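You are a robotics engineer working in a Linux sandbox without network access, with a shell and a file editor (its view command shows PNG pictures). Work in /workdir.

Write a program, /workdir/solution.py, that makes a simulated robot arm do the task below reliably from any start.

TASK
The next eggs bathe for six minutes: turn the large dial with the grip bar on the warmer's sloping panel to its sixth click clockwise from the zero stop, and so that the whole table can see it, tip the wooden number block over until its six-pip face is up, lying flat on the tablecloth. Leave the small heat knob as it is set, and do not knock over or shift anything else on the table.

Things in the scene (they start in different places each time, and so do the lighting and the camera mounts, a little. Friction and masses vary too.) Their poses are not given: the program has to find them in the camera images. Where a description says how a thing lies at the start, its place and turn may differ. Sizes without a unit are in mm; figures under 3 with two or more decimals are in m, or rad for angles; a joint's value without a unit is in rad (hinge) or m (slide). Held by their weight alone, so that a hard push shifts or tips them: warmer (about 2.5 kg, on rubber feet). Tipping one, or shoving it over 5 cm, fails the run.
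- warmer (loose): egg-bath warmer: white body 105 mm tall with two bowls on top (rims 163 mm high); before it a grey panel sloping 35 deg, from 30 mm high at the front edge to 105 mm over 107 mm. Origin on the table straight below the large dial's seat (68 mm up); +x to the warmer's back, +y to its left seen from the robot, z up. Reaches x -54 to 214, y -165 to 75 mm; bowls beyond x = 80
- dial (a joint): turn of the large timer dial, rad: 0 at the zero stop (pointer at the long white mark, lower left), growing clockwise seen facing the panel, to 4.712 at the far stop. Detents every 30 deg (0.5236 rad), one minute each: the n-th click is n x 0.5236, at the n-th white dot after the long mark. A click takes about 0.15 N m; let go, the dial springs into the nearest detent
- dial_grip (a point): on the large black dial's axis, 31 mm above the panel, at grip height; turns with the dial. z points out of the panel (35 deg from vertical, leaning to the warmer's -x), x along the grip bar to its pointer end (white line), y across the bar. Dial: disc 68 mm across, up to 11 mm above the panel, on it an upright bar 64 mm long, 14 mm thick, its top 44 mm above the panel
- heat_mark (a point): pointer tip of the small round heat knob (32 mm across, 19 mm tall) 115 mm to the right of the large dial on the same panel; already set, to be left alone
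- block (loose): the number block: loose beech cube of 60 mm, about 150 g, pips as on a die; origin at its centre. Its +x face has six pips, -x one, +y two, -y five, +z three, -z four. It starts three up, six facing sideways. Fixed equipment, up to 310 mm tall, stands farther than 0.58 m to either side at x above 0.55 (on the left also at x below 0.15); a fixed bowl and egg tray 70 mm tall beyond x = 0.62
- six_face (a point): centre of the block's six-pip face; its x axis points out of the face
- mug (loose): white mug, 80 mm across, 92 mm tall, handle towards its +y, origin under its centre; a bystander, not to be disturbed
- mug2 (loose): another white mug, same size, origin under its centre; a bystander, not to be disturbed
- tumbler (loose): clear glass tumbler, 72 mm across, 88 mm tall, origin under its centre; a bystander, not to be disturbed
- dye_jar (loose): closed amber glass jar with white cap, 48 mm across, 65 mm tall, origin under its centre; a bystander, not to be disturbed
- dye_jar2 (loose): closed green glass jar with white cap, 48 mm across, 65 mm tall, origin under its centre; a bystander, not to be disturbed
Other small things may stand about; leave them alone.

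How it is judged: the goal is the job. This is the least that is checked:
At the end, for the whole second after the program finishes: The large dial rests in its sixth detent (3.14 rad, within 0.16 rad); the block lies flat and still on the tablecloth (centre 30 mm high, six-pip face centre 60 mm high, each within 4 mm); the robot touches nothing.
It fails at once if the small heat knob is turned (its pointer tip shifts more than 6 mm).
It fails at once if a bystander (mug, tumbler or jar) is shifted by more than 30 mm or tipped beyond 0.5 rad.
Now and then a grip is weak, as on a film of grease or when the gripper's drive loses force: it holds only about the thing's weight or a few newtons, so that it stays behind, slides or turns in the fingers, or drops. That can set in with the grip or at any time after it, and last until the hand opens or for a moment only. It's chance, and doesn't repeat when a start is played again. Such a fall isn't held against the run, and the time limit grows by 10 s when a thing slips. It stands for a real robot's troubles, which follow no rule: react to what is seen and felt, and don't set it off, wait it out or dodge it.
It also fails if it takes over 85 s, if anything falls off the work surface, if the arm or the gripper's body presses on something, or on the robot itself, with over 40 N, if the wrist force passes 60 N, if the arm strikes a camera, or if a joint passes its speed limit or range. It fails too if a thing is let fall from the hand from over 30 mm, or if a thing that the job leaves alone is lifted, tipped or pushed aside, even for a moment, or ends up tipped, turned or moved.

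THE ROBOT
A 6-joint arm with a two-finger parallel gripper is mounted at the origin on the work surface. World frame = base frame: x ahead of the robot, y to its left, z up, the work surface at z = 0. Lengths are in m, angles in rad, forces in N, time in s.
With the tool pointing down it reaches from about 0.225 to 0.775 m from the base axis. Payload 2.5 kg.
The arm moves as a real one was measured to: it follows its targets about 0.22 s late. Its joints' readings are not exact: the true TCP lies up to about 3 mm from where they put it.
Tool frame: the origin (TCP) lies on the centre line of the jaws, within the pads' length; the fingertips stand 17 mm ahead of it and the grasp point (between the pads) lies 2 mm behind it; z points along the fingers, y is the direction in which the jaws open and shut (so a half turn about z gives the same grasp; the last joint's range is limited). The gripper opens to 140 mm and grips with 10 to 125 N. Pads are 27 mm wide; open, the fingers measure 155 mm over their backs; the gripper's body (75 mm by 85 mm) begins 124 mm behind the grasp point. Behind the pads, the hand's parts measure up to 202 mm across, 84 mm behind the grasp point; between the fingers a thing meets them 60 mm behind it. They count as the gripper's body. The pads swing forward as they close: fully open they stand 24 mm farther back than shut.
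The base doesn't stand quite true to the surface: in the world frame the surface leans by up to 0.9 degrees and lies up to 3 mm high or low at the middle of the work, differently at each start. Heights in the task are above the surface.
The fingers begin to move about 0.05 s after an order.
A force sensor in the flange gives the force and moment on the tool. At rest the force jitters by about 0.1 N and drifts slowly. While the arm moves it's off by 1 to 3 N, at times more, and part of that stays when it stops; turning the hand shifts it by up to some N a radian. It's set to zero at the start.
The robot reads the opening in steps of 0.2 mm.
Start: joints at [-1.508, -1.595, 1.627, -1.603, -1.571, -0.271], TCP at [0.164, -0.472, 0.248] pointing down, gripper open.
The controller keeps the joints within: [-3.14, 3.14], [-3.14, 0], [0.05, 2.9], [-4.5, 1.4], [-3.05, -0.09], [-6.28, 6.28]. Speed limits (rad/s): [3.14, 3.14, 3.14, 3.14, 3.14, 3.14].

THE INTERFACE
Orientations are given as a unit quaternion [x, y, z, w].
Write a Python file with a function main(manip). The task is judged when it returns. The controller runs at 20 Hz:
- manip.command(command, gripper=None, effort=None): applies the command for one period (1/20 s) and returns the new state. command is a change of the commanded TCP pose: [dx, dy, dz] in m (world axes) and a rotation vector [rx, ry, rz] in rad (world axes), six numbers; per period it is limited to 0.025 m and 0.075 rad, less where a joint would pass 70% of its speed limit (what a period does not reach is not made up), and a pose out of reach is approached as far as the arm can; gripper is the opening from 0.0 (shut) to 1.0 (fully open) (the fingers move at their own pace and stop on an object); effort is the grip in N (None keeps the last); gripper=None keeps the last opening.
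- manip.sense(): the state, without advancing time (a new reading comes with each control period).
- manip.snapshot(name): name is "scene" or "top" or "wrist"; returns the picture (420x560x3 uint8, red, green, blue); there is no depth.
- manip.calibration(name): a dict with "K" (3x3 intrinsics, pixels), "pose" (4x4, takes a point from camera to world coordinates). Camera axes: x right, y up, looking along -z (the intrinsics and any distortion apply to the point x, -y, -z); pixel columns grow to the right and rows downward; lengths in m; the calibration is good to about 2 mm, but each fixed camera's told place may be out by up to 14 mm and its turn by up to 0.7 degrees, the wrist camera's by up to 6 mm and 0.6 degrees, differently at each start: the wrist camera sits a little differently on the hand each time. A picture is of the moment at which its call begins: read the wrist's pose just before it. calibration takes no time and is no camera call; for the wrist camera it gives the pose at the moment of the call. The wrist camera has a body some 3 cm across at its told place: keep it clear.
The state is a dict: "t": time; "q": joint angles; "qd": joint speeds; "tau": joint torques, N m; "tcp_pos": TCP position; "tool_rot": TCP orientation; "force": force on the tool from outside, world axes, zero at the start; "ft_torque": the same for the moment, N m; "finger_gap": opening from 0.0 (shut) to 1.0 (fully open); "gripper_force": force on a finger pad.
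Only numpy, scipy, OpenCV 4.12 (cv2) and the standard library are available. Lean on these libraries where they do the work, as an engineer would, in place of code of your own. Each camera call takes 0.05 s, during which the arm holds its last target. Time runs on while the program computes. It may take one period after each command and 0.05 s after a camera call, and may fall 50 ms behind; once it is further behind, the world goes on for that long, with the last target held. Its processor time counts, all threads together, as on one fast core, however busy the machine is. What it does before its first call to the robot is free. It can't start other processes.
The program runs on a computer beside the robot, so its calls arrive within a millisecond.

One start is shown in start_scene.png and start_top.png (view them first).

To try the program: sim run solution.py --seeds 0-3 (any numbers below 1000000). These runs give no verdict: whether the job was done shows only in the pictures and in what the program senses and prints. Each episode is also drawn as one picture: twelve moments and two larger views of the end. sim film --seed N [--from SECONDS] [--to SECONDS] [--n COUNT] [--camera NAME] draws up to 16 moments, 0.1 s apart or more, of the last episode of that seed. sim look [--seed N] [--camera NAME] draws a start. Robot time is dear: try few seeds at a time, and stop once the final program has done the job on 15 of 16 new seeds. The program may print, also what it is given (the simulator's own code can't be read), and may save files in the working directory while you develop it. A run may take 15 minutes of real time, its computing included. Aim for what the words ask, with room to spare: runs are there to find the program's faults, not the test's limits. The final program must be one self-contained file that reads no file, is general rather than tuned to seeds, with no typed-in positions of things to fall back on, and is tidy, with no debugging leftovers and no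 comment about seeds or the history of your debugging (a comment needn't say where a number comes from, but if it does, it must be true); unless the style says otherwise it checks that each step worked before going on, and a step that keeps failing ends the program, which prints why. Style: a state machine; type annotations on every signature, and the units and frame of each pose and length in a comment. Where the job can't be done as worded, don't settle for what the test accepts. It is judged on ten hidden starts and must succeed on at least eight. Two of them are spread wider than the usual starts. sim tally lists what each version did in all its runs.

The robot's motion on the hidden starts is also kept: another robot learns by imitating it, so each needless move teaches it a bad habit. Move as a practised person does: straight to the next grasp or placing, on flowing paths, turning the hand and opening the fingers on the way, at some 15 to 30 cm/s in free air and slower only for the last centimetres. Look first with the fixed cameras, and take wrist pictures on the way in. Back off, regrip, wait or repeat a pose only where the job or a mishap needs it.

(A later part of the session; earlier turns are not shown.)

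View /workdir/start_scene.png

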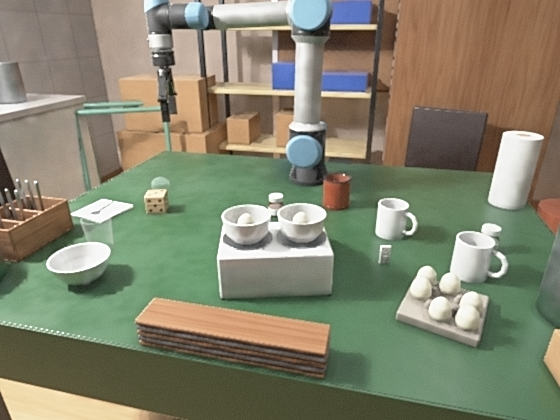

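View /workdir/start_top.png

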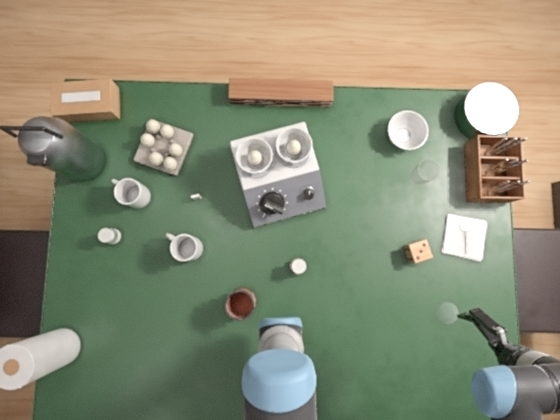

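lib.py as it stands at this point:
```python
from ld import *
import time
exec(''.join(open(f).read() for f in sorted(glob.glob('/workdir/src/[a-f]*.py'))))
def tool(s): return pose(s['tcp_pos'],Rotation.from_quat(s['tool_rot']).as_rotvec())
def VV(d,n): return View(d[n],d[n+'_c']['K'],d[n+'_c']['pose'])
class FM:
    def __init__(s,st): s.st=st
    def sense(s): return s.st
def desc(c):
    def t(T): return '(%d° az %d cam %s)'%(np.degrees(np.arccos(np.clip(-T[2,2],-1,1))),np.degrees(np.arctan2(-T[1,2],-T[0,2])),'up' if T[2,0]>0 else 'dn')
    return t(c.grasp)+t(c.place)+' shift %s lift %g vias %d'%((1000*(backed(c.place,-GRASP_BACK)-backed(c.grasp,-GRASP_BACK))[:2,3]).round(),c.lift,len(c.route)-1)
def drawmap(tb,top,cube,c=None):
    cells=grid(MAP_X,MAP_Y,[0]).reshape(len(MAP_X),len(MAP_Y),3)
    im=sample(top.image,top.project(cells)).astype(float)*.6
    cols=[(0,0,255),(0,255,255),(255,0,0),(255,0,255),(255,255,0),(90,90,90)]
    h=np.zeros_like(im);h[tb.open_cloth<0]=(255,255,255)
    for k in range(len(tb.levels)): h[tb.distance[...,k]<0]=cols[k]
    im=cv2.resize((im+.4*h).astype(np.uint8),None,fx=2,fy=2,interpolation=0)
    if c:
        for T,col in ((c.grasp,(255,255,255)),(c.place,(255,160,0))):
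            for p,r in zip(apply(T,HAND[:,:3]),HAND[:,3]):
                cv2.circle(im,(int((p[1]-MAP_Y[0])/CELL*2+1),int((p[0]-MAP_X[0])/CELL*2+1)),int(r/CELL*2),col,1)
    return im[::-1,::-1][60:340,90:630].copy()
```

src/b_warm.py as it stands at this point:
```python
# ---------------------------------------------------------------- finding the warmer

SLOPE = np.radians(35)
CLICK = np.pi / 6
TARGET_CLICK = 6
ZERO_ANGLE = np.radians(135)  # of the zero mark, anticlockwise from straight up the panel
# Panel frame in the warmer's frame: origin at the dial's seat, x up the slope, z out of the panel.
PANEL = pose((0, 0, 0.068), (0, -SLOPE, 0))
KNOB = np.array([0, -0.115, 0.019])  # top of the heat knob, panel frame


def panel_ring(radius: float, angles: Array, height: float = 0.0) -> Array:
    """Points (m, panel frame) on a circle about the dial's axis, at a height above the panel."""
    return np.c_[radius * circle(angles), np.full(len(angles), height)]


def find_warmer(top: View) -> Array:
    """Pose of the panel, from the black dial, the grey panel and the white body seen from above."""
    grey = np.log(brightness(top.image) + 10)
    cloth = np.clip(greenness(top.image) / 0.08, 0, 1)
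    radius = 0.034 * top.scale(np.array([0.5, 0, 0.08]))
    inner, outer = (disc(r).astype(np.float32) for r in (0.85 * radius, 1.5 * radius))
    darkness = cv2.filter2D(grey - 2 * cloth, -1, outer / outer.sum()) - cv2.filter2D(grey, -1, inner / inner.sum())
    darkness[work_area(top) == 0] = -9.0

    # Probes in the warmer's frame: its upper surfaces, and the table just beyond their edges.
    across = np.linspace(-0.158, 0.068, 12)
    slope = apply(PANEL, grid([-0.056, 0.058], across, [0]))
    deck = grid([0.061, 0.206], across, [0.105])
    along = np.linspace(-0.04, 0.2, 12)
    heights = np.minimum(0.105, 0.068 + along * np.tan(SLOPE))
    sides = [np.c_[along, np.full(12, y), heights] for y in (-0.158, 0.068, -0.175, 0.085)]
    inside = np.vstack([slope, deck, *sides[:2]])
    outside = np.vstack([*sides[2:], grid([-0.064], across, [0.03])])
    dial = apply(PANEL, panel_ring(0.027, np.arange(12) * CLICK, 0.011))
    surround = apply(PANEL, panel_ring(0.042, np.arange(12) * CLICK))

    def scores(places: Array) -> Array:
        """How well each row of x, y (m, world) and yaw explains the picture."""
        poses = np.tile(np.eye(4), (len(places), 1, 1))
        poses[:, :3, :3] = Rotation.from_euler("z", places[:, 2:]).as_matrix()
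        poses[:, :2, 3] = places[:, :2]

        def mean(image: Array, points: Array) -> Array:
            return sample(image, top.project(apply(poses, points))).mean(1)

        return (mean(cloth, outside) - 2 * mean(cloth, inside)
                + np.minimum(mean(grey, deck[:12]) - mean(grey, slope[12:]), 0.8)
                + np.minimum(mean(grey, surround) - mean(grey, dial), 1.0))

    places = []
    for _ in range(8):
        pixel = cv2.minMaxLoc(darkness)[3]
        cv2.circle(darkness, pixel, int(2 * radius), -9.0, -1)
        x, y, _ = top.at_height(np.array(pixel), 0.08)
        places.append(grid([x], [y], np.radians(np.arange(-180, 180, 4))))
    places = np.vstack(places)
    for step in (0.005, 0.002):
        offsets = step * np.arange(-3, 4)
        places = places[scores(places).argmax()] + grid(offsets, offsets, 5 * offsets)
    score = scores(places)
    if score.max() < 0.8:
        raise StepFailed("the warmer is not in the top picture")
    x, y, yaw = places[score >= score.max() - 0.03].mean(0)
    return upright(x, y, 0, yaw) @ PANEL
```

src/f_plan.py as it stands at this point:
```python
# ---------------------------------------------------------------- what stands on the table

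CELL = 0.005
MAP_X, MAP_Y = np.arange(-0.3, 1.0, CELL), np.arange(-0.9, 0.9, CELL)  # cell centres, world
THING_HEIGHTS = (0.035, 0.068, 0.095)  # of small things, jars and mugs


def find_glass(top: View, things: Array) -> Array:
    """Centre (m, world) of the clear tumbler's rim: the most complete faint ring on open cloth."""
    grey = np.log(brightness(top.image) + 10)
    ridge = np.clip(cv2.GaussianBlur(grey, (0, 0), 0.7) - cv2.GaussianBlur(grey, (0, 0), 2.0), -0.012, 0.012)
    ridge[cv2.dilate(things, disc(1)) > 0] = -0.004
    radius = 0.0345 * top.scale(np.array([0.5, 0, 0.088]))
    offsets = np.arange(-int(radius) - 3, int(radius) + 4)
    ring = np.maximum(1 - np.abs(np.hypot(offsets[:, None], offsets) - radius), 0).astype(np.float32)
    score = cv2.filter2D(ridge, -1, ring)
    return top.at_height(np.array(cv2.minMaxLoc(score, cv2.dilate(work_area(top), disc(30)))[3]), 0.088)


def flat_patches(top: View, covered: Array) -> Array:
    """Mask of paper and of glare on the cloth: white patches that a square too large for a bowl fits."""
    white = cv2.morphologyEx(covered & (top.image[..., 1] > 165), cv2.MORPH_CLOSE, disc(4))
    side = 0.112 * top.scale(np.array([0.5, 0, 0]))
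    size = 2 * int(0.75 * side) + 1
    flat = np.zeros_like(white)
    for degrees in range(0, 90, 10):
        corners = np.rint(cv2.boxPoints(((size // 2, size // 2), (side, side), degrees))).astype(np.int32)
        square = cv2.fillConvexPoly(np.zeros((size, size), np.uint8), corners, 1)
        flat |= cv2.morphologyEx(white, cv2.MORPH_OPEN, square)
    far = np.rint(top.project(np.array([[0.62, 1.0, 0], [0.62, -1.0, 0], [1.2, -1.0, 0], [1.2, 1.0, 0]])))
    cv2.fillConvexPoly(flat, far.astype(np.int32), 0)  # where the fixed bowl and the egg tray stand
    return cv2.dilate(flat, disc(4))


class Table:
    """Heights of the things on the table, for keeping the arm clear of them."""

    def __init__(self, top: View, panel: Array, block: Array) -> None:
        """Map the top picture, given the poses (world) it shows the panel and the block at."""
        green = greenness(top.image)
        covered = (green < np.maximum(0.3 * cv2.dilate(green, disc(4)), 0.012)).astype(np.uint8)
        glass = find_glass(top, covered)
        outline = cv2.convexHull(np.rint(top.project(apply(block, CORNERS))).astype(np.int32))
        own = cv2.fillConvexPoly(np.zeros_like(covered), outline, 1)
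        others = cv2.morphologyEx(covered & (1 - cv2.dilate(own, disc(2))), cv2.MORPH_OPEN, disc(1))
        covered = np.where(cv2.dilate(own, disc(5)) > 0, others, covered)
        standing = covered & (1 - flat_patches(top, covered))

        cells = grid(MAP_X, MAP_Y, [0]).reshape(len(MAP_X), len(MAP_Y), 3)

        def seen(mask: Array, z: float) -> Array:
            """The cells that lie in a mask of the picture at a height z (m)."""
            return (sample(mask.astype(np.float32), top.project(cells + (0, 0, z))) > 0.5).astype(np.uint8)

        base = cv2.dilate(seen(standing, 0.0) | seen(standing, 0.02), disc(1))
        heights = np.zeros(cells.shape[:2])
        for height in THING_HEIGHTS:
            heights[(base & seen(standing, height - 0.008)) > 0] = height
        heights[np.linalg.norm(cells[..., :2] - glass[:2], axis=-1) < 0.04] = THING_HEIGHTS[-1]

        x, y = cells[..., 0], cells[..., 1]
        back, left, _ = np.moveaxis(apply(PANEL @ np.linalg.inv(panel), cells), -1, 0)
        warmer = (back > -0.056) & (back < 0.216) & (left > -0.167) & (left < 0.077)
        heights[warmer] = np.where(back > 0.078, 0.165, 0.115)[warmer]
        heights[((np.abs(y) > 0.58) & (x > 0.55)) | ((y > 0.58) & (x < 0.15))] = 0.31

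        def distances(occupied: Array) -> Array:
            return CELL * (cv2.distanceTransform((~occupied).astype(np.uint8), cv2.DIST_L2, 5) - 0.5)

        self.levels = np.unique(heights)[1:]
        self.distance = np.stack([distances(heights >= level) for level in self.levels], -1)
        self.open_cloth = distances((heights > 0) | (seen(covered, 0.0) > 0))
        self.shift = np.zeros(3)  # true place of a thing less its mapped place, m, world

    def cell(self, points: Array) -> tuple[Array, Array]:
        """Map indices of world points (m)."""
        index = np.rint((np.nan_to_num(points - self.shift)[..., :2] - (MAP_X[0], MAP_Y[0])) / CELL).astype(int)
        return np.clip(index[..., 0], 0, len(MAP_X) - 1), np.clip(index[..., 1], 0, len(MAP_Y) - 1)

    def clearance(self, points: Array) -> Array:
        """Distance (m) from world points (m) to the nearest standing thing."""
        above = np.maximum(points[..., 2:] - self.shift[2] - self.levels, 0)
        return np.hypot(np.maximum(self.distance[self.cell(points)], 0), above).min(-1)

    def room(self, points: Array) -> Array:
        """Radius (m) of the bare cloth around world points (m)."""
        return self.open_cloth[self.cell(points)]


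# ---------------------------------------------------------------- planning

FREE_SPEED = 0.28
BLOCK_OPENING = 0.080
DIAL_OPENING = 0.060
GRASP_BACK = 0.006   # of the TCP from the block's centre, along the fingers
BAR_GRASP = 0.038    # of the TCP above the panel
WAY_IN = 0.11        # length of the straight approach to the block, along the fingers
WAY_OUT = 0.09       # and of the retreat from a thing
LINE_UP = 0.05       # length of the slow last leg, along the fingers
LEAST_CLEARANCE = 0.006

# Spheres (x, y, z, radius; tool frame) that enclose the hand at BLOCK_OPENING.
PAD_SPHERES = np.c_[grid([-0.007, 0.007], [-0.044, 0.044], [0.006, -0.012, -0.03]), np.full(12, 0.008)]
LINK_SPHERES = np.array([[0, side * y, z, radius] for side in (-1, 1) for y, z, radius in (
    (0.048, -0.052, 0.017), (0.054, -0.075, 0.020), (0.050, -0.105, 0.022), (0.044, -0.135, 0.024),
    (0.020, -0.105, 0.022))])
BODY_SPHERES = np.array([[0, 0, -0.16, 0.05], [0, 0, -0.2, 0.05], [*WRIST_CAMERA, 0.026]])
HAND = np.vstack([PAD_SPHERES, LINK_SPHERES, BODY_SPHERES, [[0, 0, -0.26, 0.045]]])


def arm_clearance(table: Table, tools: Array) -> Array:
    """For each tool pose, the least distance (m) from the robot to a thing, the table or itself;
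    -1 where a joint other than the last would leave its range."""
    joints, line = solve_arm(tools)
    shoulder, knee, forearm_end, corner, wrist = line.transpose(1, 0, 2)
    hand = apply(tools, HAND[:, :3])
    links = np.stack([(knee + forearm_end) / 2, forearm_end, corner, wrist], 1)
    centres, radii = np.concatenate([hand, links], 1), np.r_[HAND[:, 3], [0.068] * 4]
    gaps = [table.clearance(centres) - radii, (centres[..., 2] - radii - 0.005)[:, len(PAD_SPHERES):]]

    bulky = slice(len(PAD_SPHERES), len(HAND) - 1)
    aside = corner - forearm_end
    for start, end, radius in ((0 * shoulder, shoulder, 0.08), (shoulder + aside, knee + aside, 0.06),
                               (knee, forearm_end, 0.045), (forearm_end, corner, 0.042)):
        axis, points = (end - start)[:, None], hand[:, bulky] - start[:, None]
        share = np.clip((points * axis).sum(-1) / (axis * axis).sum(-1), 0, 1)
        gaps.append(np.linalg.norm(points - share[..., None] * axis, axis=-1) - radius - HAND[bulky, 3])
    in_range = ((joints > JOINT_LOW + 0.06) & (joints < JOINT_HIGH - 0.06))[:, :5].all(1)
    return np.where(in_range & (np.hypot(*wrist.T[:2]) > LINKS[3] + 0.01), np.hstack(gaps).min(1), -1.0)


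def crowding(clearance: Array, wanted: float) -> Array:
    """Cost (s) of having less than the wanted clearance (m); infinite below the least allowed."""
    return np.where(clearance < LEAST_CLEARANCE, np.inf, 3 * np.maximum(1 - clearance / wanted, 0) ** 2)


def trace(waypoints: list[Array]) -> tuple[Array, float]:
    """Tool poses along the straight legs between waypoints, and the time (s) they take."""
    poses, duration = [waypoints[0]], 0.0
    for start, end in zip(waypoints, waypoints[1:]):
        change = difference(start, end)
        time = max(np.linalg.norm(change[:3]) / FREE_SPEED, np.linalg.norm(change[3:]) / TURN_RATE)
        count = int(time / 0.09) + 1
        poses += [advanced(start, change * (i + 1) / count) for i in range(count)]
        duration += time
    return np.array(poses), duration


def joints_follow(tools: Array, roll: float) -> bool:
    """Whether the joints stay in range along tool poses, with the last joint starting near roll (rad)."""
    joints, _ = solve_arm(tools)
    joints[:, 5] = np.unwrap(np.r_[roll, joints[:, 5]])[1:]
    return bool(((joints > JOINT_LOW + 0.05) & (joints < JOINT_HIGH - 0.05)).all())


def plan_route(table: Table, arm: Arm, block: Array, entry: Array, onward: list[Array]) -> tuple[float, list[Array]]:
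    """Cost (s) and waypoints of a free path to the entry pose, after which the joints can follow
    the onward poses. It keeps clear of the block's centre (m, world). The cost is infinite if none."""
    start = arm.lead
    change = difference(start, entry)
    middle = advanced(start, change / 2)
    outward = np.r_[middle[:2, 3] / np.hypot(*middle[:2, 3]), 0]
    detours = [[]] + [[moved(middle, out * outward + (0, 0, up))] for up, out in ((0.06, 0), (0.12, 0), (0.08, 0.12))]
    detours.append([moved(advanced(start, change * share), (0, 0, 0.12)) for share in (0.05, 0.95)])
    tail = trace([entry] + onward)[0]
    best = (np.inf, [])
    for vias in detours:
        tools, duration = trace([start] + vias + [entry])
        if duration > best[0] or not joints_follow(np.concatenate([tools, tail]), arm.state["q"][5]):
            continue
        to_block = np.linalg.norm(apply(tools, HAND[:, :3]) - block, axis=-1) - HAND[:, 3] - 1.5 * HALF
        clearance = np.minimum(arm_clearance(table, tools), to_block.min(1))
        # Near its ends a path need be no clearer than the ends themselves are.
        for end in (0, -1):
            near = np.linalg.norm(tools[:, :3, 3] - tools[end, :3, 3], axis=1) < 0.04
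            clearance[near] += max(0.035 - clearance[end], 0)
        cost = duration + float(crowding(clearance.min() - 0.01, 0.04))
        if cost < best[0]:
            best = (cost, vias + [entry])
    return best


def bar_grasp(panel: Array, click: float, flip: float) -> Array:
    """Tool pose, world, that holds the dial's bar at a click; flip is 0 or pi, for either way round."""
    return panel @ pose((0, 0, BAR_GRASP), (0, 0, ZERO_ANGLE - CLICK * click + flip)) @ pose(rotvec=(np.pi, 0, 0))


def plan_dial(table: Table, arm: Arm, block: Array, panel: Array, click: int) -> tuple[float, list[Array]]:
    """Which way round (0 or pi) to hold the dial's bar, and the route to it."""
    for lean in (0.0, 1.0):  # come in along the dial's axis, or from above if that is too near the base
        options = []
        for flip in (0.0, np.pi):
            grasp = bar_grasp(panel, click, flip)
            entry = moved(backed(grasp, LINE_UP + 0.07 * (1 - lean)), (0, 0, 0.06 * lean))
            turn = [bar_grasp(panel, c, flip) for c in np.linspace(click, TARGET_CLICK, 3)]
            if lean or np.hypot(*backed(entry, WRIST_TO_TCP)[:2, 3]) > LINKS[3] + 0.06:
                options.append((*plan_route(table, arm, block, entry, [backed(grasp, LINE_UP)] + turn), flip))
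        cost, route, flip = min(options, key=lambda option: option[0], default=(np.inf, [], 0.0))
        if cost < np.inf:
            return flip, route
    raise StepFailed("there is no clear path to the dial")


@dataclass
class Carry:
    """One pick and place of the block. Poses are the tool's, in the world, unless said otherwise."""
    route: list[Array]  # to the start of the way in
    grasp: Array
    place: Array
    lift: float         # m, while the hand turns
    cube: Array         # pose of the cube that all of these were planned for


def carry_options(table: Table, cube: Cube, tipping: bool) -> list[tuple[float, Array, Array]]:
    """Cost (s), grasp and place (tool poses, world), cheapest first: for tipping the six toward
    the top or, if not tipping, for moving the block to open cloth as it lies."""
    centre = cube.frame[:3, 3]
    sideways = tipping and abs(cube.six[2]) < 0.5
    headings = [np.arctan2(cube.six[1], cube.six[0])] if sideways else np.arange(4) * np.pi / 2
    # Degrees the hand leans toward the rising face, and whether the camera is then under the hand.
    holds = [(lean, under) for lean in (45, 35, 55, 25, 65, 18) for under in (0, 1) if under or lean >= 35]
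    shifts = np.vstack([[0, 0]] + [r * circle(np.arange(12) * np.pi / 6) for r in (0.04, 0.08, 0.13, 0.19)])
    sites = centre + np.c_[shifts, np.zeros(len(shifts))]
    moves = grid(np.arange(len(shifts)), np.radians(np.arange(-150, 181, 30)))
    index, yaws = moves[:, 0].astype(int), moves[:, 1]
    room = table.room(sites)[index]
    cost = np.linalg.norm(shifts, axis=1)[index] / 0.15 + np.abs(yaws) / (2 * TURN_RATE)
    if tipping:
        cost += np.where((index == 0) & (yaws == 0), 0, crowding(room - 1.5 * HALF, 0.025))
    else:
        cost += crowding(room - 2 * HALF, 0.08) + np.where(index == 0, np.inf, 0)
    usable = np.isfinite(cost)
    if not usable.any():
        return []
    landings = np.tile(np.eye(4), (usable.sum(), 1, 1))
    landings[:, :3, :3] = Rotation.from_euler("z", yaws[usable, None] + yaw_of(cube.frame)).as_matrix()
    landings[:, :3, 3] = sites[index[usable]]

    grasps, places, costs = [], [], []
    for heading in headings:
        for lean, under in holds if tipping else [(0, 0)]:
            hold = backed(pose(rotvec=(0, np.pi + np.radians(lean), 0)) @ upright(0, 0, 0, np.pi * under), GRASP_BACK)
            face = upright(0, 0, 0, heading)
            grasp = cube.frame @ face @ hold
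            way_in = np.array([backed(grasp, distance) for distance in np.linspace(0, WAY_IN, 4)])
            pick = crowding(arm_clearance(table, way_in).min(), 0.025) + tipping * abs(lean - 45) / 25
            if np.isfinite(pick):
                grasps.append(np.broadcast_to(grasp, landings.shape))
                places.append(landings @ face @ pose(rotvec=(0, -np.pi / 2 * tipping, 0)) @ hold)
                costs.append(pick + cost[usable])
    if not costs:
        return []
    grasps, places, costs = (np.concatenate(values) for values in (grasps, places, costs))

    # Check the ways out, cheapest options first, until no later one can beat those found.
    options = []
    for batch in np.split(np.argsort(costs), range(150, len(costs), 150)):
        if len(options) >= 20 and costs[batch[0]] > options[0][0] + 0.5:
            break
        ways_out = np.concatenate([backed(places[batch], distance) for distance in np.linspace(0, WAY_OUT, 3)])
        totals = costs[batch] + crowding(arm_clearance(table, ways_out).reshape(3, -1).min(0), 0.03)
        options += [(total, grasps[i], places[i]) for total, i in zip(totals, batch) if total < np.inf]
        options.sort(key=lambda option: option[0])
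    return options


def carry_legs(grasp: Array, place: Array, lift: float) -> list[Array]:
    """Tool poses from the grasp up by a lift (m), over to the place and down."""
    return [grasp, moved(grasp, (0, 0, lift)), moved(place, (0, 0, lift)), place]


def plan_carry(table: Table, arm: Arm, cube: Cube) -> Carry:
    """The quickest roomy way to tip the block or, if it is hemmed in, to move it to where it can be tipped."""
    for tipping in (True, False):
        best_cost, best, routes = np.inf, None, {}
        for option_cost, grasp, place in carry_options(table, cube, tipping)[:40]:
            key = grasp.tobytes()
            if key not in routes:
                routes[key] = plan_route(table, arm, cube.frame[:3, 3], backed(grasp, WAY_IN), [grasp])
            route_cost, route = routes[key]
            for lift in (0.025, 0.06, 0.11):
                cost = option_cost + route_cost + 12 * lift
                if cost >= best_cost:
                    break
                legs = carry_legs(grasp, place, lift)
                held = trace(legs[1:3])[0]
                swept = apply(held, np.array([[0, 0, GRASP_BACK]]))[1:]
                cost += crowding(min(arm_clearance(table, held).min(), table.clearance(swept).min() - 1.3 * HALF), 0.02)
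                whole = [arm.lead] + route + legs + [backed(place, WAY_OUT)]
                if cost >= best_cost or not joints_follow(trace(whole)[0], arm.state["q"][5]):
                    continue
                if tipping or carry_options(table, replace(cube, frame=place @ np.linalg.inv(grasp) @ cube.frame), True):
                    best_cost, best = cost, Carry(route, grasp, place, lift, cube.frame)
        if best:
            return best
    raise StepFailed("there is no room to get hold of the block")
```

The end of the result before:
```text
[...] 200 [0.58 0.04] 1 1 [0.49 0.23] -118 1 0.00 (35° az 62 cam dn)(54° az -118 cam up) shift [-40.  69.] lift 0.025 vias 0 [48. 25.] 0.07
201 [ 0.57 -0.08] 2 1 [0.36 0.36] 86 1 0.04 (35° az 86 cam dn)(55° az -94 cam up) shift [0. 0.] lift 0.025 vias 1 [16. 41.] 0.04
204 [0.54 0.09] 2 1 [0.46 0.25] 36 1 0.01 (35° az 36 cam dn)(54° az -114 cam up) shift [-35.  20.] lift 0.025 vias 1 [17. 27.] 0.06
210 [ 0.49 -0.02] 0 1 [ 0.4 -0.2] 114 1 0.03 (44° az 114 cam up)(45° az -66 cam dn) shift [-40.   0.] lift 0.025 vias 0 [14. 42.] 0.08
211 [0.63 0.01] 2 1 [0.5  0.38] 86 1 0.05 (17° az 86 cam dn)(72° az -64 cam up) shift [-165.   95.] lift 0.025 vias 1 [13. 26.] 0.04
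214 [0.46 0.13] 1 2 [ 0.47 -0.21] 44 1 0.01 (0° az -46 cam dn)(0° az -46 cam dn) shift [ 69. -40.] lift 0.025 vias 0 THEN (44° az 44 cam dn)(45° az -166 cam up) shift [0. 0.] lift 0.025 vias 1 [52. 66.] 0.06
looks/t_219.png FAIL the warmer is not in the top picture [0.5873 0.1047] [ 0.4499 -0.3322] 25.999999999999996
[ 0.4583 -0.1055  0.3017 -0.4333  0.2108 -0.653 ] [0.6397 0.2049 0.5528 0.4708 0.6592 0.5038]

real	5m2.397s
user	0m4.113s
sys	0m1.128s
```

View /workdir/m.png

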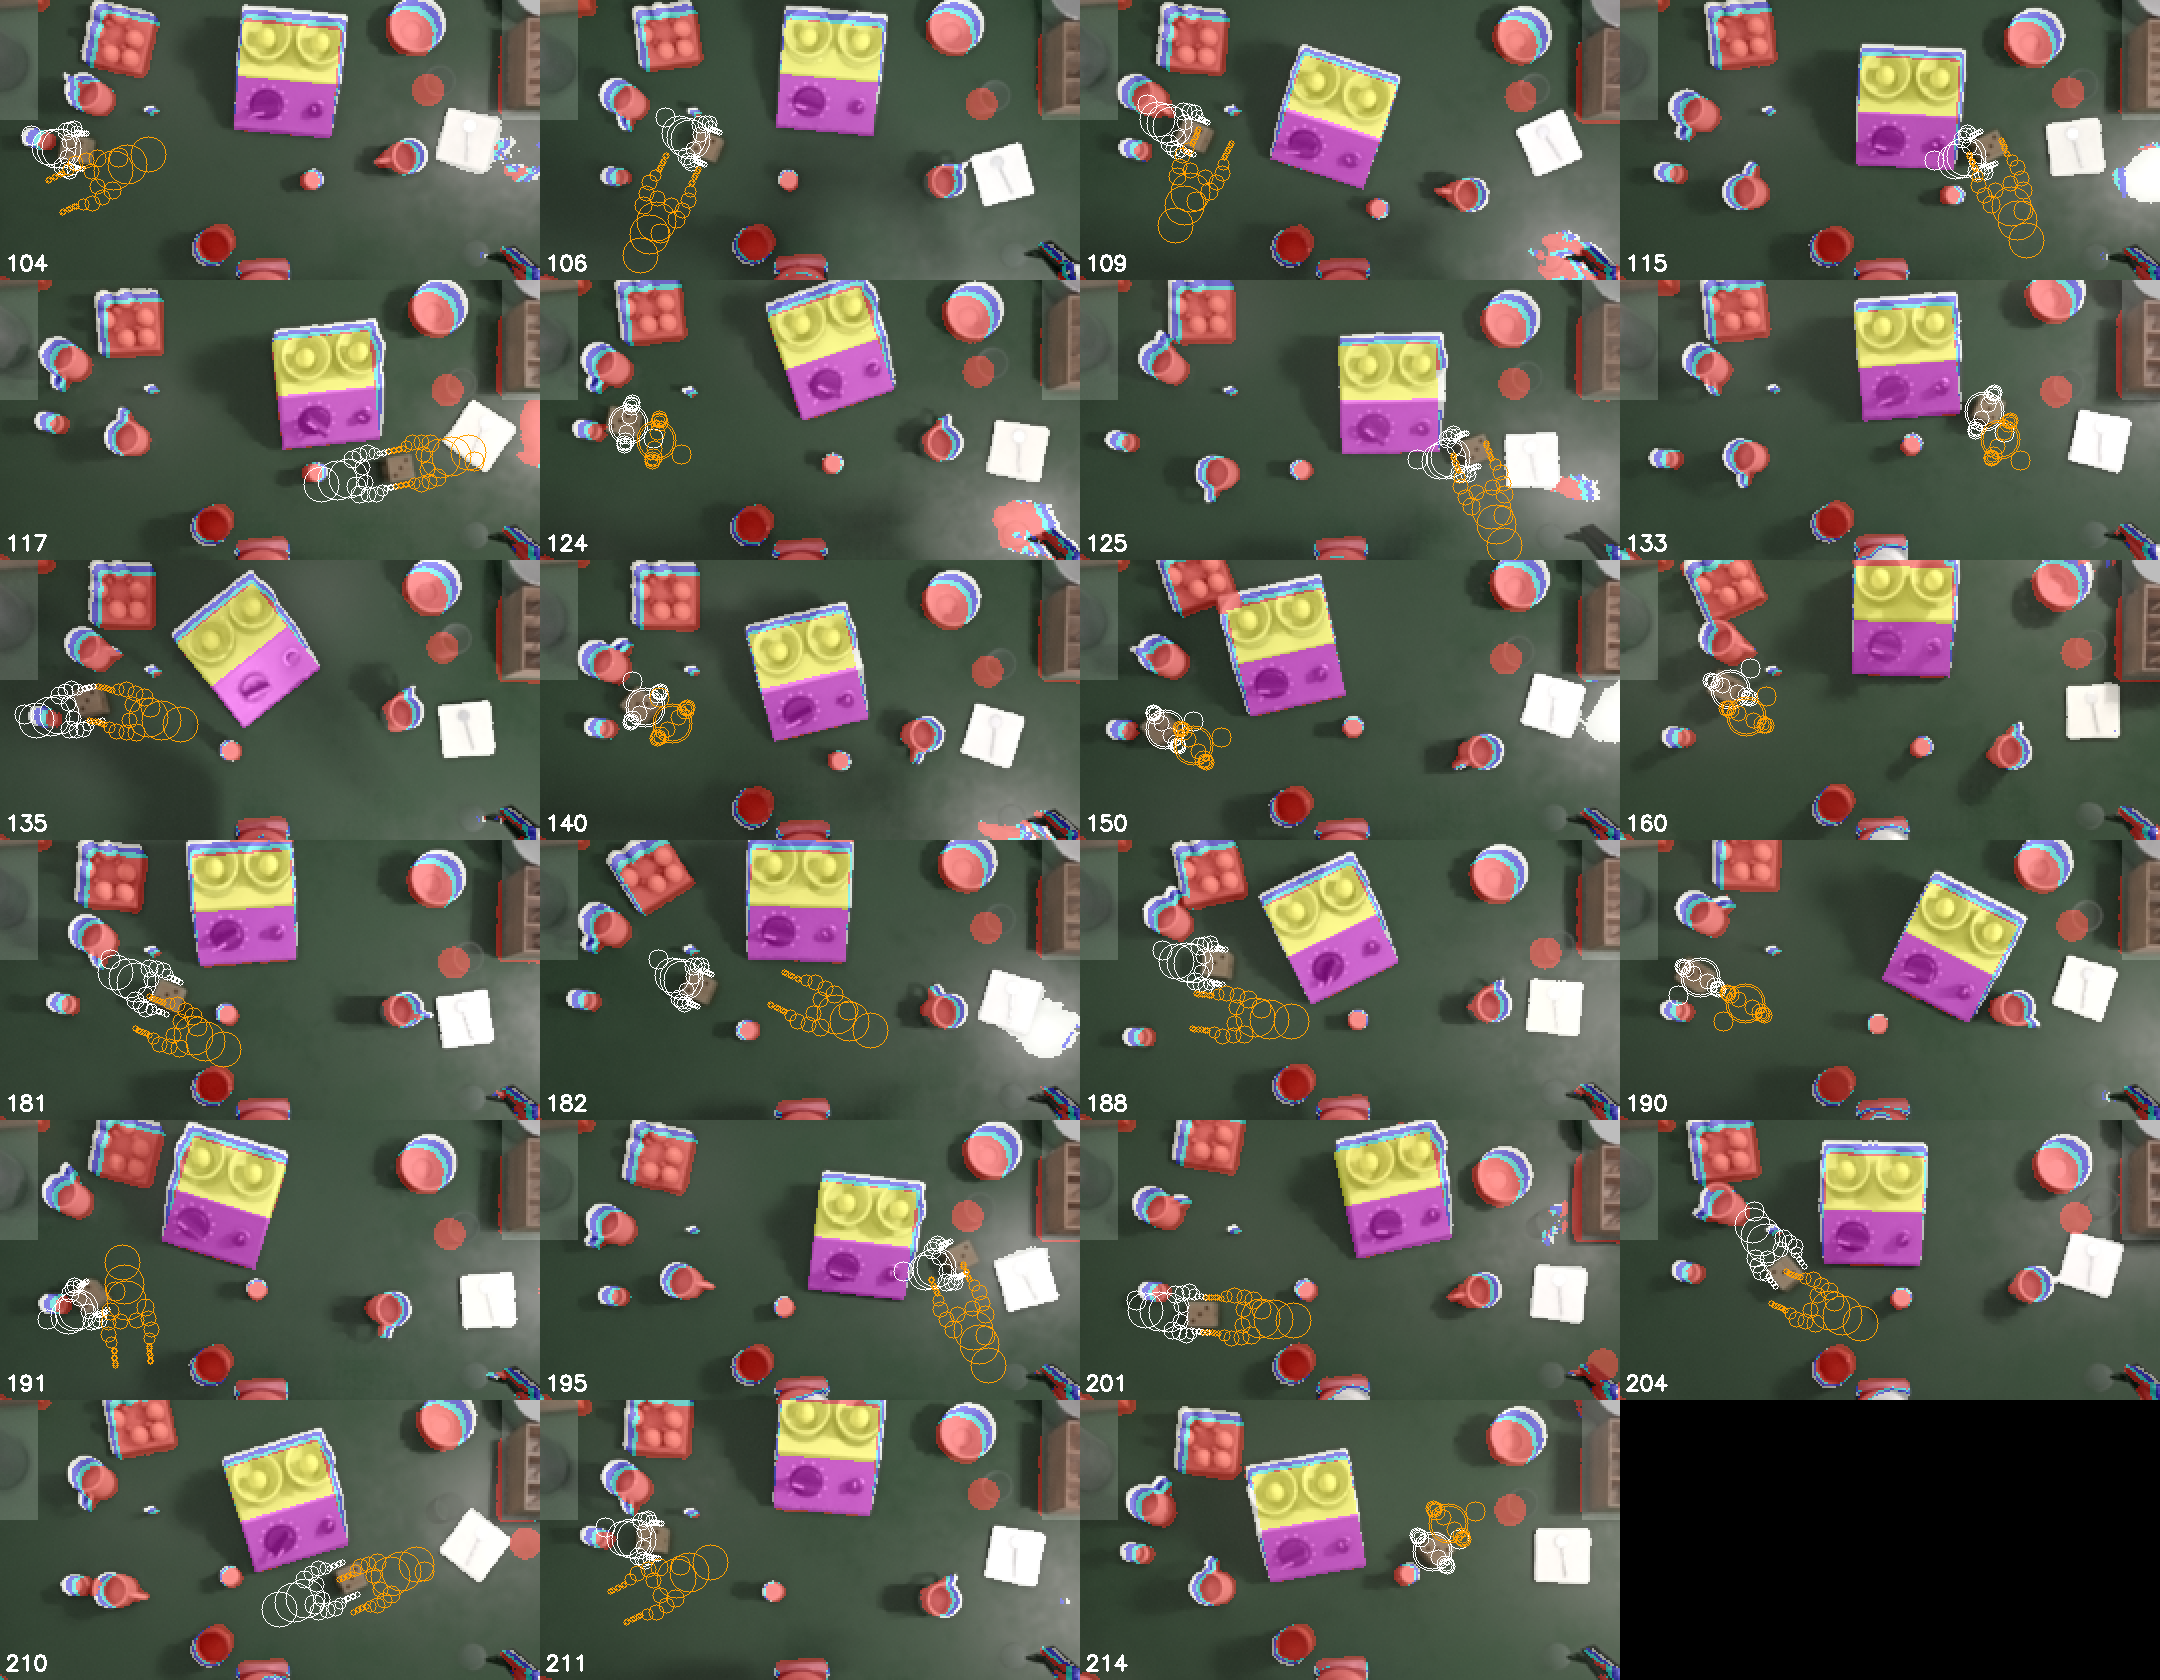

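```bash
cd /workdir; cat > d.py <<'E'
from lib import *
ref=D[0]
g=lambda im: cv2.GaussianBlur(np.clip(greenness(im)/.08,0,1),(0,0),4)
M=np.full((420,560),255,np.uint8);M[105:300,75:470]=0
out={}
for f in sorted(glob.glob('looks/t_*')):
    im=cv2.imread(f)[...,::-1].copy()
    W=np.eye(2,3,dtype=np.float32)
    try: cv2.findTransformECC(g(ref['top']),g(im),W,cv2.MOTION_EUCLIDEAN,(3,40,1e-4),M,1)
    except cv2.error: pass
    # keep the pixels, move the camera instead
    T=ref['top_c']['pose'];K=ref['top_c']['K'];v=View(im,K,T)
    P=grid(np.linspace(.2,.8,5),np.linspace(-.5,.5,5),[0]);u=v.project(P)@W[:,:2].T+W[:,2]
    x=least_squares(lambda x:(View(im,K,T@pose(rotvec=x)).project(P)-u).ravel(),np.zeros(3)).x
    out[int(f[8:11])]=(im,K,T@pose(rotvec=x))
for i,d in enumerate(D): out[i]=(d['top'],d['top_c']['K'],d['top_c']['pose'])
pickle.dump(out,open('tops.pkl','wb'))
E
python3 d.py; cat >> lib.py <<'E'
TOPS={k:View(*v) for k,v in pickle.load(open('/workdir/tops.pkl','rb')).items()}
E
cat > e.py <<'E'
from lib import *
src=open('src/b_warm.py').read().replace("    if score.max() < 0.8:","    SC.append(score.max())\n    if 0:");SC=[];exec(src)
r={}
for k,v in TOPS.items(): P=find_warmer(v);r[k]=(SC[-1],P)
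ks=sorted(r,key=lambda k:r[k][0])[:8];print([(k,round(float(r[k][0]),2)) for k in ks],np.median(SC))
o=[]
for k in ks:
    im=TOPS[k].image.copy()
    for u in TOPS[k].project(apply(r[k][1],np.vstack([grid([-.066,.065],[-.165,.075],[0]),[[0,0,0]]]))): cv2.circle(im,tuple(u.round().astype(int)),2,(255,0,0),-1)
    o.append(im[50:330,40:520])
mont(o,4)
E
python3 e.py
```

View /workdir/m.png

```text
[(219, 0.41), (197, 0.76), (135, 1.25), (106, 1.37), (122, 1.46), (116, 1.48), (177, 1.51), (113, 1.52)] 1.8312094
```

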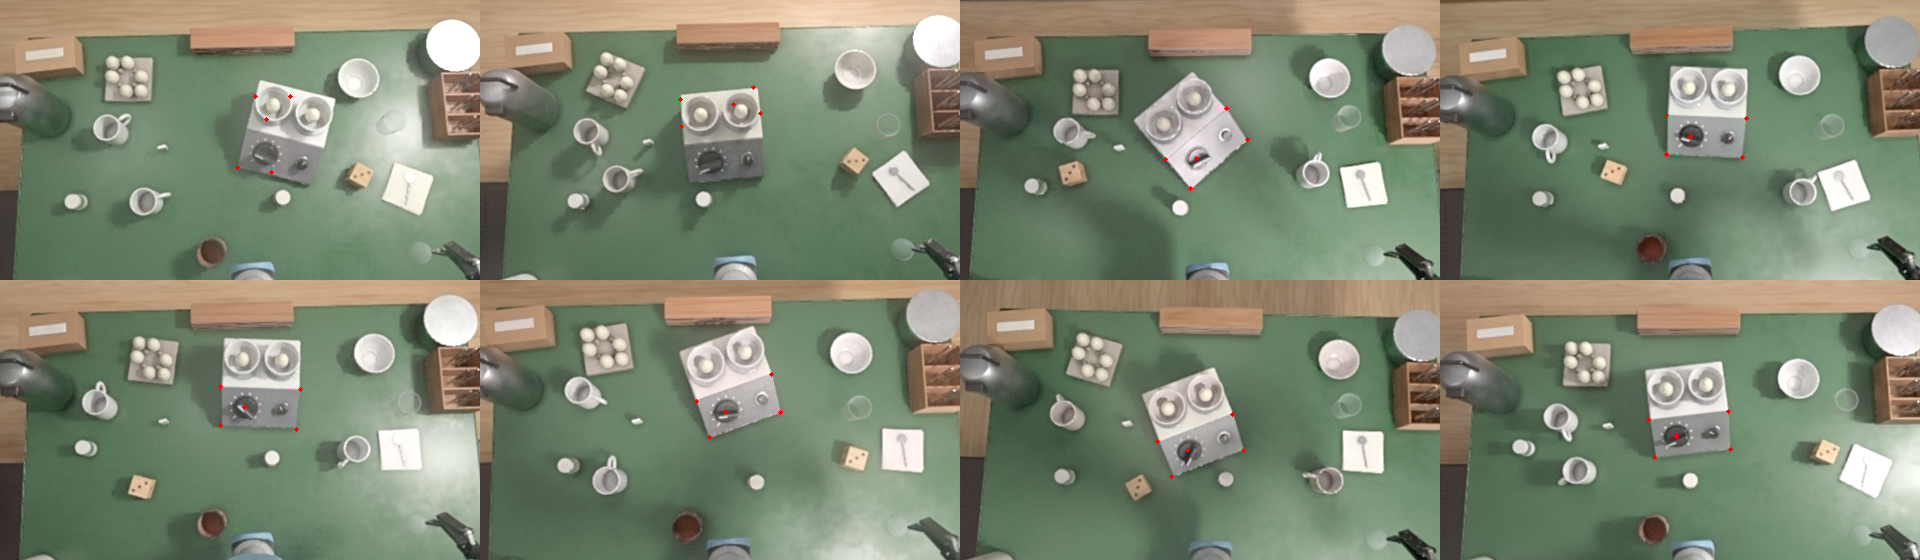

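```bash
cd /workdir; python3 - <<'E'
s=open('src/b_warm.py').read()
def R(a,b):
    global s
    assert s.count(a)==1,a
    s=s.replace(a,b)
a=s.index("    radius = 0.034 *");b=s.index("    # Probes in")
s=s[:a]+'''    width = int(0.23 * top.scale(np.array([0.5, 0, 0.1]))) | 1
    bulk = cv2.blur(cloth, (2 * width + 1,) * 2) - 2 * cv2.blur(cloth, (width, width))
    bulk[work_area(top) == 0] = -9.0

'''+s[b:]
a=s.index("    places = []");b=s.index("    score = scores(places)")
s=s[:a]+'''    places = []
    for _ in range(3):  # the bulkiest things on the cloth, at every turn
        pixel = cv2.minMaxLoc(bulk)[3]
        cv2.circle(bulk, pixel, width // 2, -9.0, -1)
        x, y, _ = top.at_height(np.array(pixel), 0.09)
        near = np.linspace(-0.024, 0.024, 5)
        middles = grid(x + near, y + near, np.radians(np.arange(-180, 180, 6)))
        middles[:, :2] -= 0.08 * circle(middles[:, 2]) - 0.045 * circle(middles[:, 2] + np.pi / 2)
        places.append(middles)
    places = np.vstack(places)
    for step in (0.004, 0.002):
        offsets = step * np.arange(-3, 4)
        places = places[scores(places).argmax()] + grid(offsets, offsets, 5 * offsets)
'''+s[b:]
R("from the black dial, the grey panel and the white body seen from above","from the warmer's outline, grey panel and black dial seen from above")
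open('src/b_warm.py','w').write(s)

s=open('src/f_plan.py').read()
a=s.index("def find_glass");b=s.index("def flat_patches")
s=s[:a]+'''def ring_scores(top: View, covered: Array, radius: float) -> Array:
    """For each pixel, the strength of a faint bright ring (radius in pixels) around it on open
    cloth, taken at the ring's weaker parts so that only a whole ring counts."""
    grey = cv2.GaussianBlur(np.log(brightness(top.image) + 10), (0, 0), 1.0)
    xx, xy, yy = (cv2.Sobel(grey, -1, dx, 2 - dx, scale=-0.25) for dx in (2, 1, 0))
    hidden = cv2.dilate(covered, disc(1)) > 0
    ridges = []
    for cos, sin in circle(np.arange(16) * np.pi / 8):
        across = np.where(hidden, 0, cos * cos * xx + 2 * cos * sin * xy + sin * sin * yy).astype(np.float32)
        ridges.append(cv2.warpAffine(across, np.array([[1, 0, -radius * cos], [0, 1, -radius * sin]]), grey.shape[::-1]))
    return np.sort(np.stack(ridges, -1), axis=-1)[..., 2:8].mean(-1)


'''+s[b:]
open('src/f_plan2.txt','w').write(s)
E
python3 e.py; cat > f.py <<'E'
from lib import *
s=open('src/f_plan2.txt').read();exec(s[s.index('def ring_scores'):s.index('def flat_patches')])
o=[];rows=[]
for k,top in TOPS.items():
    green=greenness(top.image);cov=(green < np.maximum(0.3 * cv2.dilate(green, disc(4)), 0.012)).astype(np.uint8)
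    t=time.time();sc=ring_scores(top,cov,0.0345*top.scale(np.array([.5,0,.088])));t=time.time()-t
    sc[cv2.dilate(work_area(top),disc(20))==0]=0;r=[]
    for i in range(3):
        _,v,_,p=cv2.minMaxLoc(sc);cv2.circle(sc,p,15,0,-1);r+=[v*1000,*top.at_height(np.array(p),.088)[:2]]
    rows.append([k]+r)
rows=np.array(rows);np.set_printoptions(precision=2);print(t,rows[np.argsort(rows[:,1])[:14]]);print(rows[np.argsort(-rows[:,4])[:8]]);print(np.percentile(rows[:,[1,2,3,4]],[0,5,50,95,100],axis=0))
mont([crop(TOPS[int(k)].image,TOPS[int(k)].project(np.array([.55,-.43,.05])),60,2.6) for k in rows[np.argsort(rows[:,1])[:12],0]],6,'m2.png')
E
python3 f.py
```

View /workdir/m2.png

```text
[(135, 1.25), (106, 1.36), (197, 1.38), (122, 1.47), (116, 1.47), (177, 1.51), (219, 1.52), (113, 1.52)] 1.8301492
0.06453537940979004 [[126.     5.37   0.22  -0.55   3.51   0.55   0.27   3.2    0.62  -0.39]
 [159.     5.42   0.63  -0.46   5.29   0.22  -0.55   4.84   0.34  -0.17]
 [100.     5.65   0.59  -0.42   4.29   0.22  -0.55   3.12   0.48   0.21]
 [157.     5.97   0.62  -0.47   5.05   0.19  -0.58   3.65   0.27   0.08]
 [138.     6.15   0.63  -0.45   4.68   0.22  -0.55   3.86   0.38  -0.29]
 [219.     6.15   0.59  -0.41   4.5    0.21  -0.57   2.4    0.37  -0.04]
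 [119.     6.17   0.21  -0.56   3.96   0.63  -0.39   3.7    0.36   0.09]
 [206.     6.29   0.22  -0.55   3.36   0.57  -0.44   3.27   0.46  -0.33]
 [174.     6.7    0.21  -0.56   5.62   0.58  -0.42   2.71   0.6    0.54]
 [128.     6.83   0.21  -0.54   4.59   0.61  -0.46   3.73   0.34   0.6 ]
 [102.     7.3    0.23  -0.55   6.43   0.46  -0.32   4.18   0.58  -0.44]
 [151.     7.34   0.6   -0.44   3.66   0.21  -0.54   3.37   0.36   0.09]
 [183.     7.38   0.22  -0.54   7.32   0.61  -0.42   2.42   0.7   -0.21]
 [201.     7.52   0.22  -0.55   3.4    0.4    0.14   3.     0.17   0.2 ]]
[[106.    24.52   0.59  -0.43  21.68   0.23  -0.55   3.68   0.61   0.6 ]
 [177.    17.37   0.61  -0.4   16.9    0.21  -0.55   3.64   0.15  -0.6 ]
 [ 12.    33.42   0.6   -0.42  16.42   0.21  -0.56   4.41   0.17  -0.61]
 [186.    21.6    0.6   -0.39  16.01   0.21  -0.55   6.71   0.14  -0.6 ]
 [131.    24.95   0.57  -0.42  15.69   0.22  -0.55   4.34   0.59  -0.5 ]
 [146.    16.41   0.22  -0.56  15.39   0.58  -0.41   3.74   0.4    0.57]
 [149.    24.94   0.66  -0.44  15.29   0.22  -0.56   4.17   0.18  -0.6 ]
 [175.    26.5    0.58  -0.47  14.99   0.2   -0.57   3.01   0.15  -0.6 ]]
[[ 5.37  0.19 -0.58  2.5 ]
 [ 6.35  0.21 -0.57  3.17]
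 [16.01  0.59 -0.45  7.35]
 [32.12  0.64 -0.39 14.99]
 [41.47  0.66 -0.37 21.68]]
```

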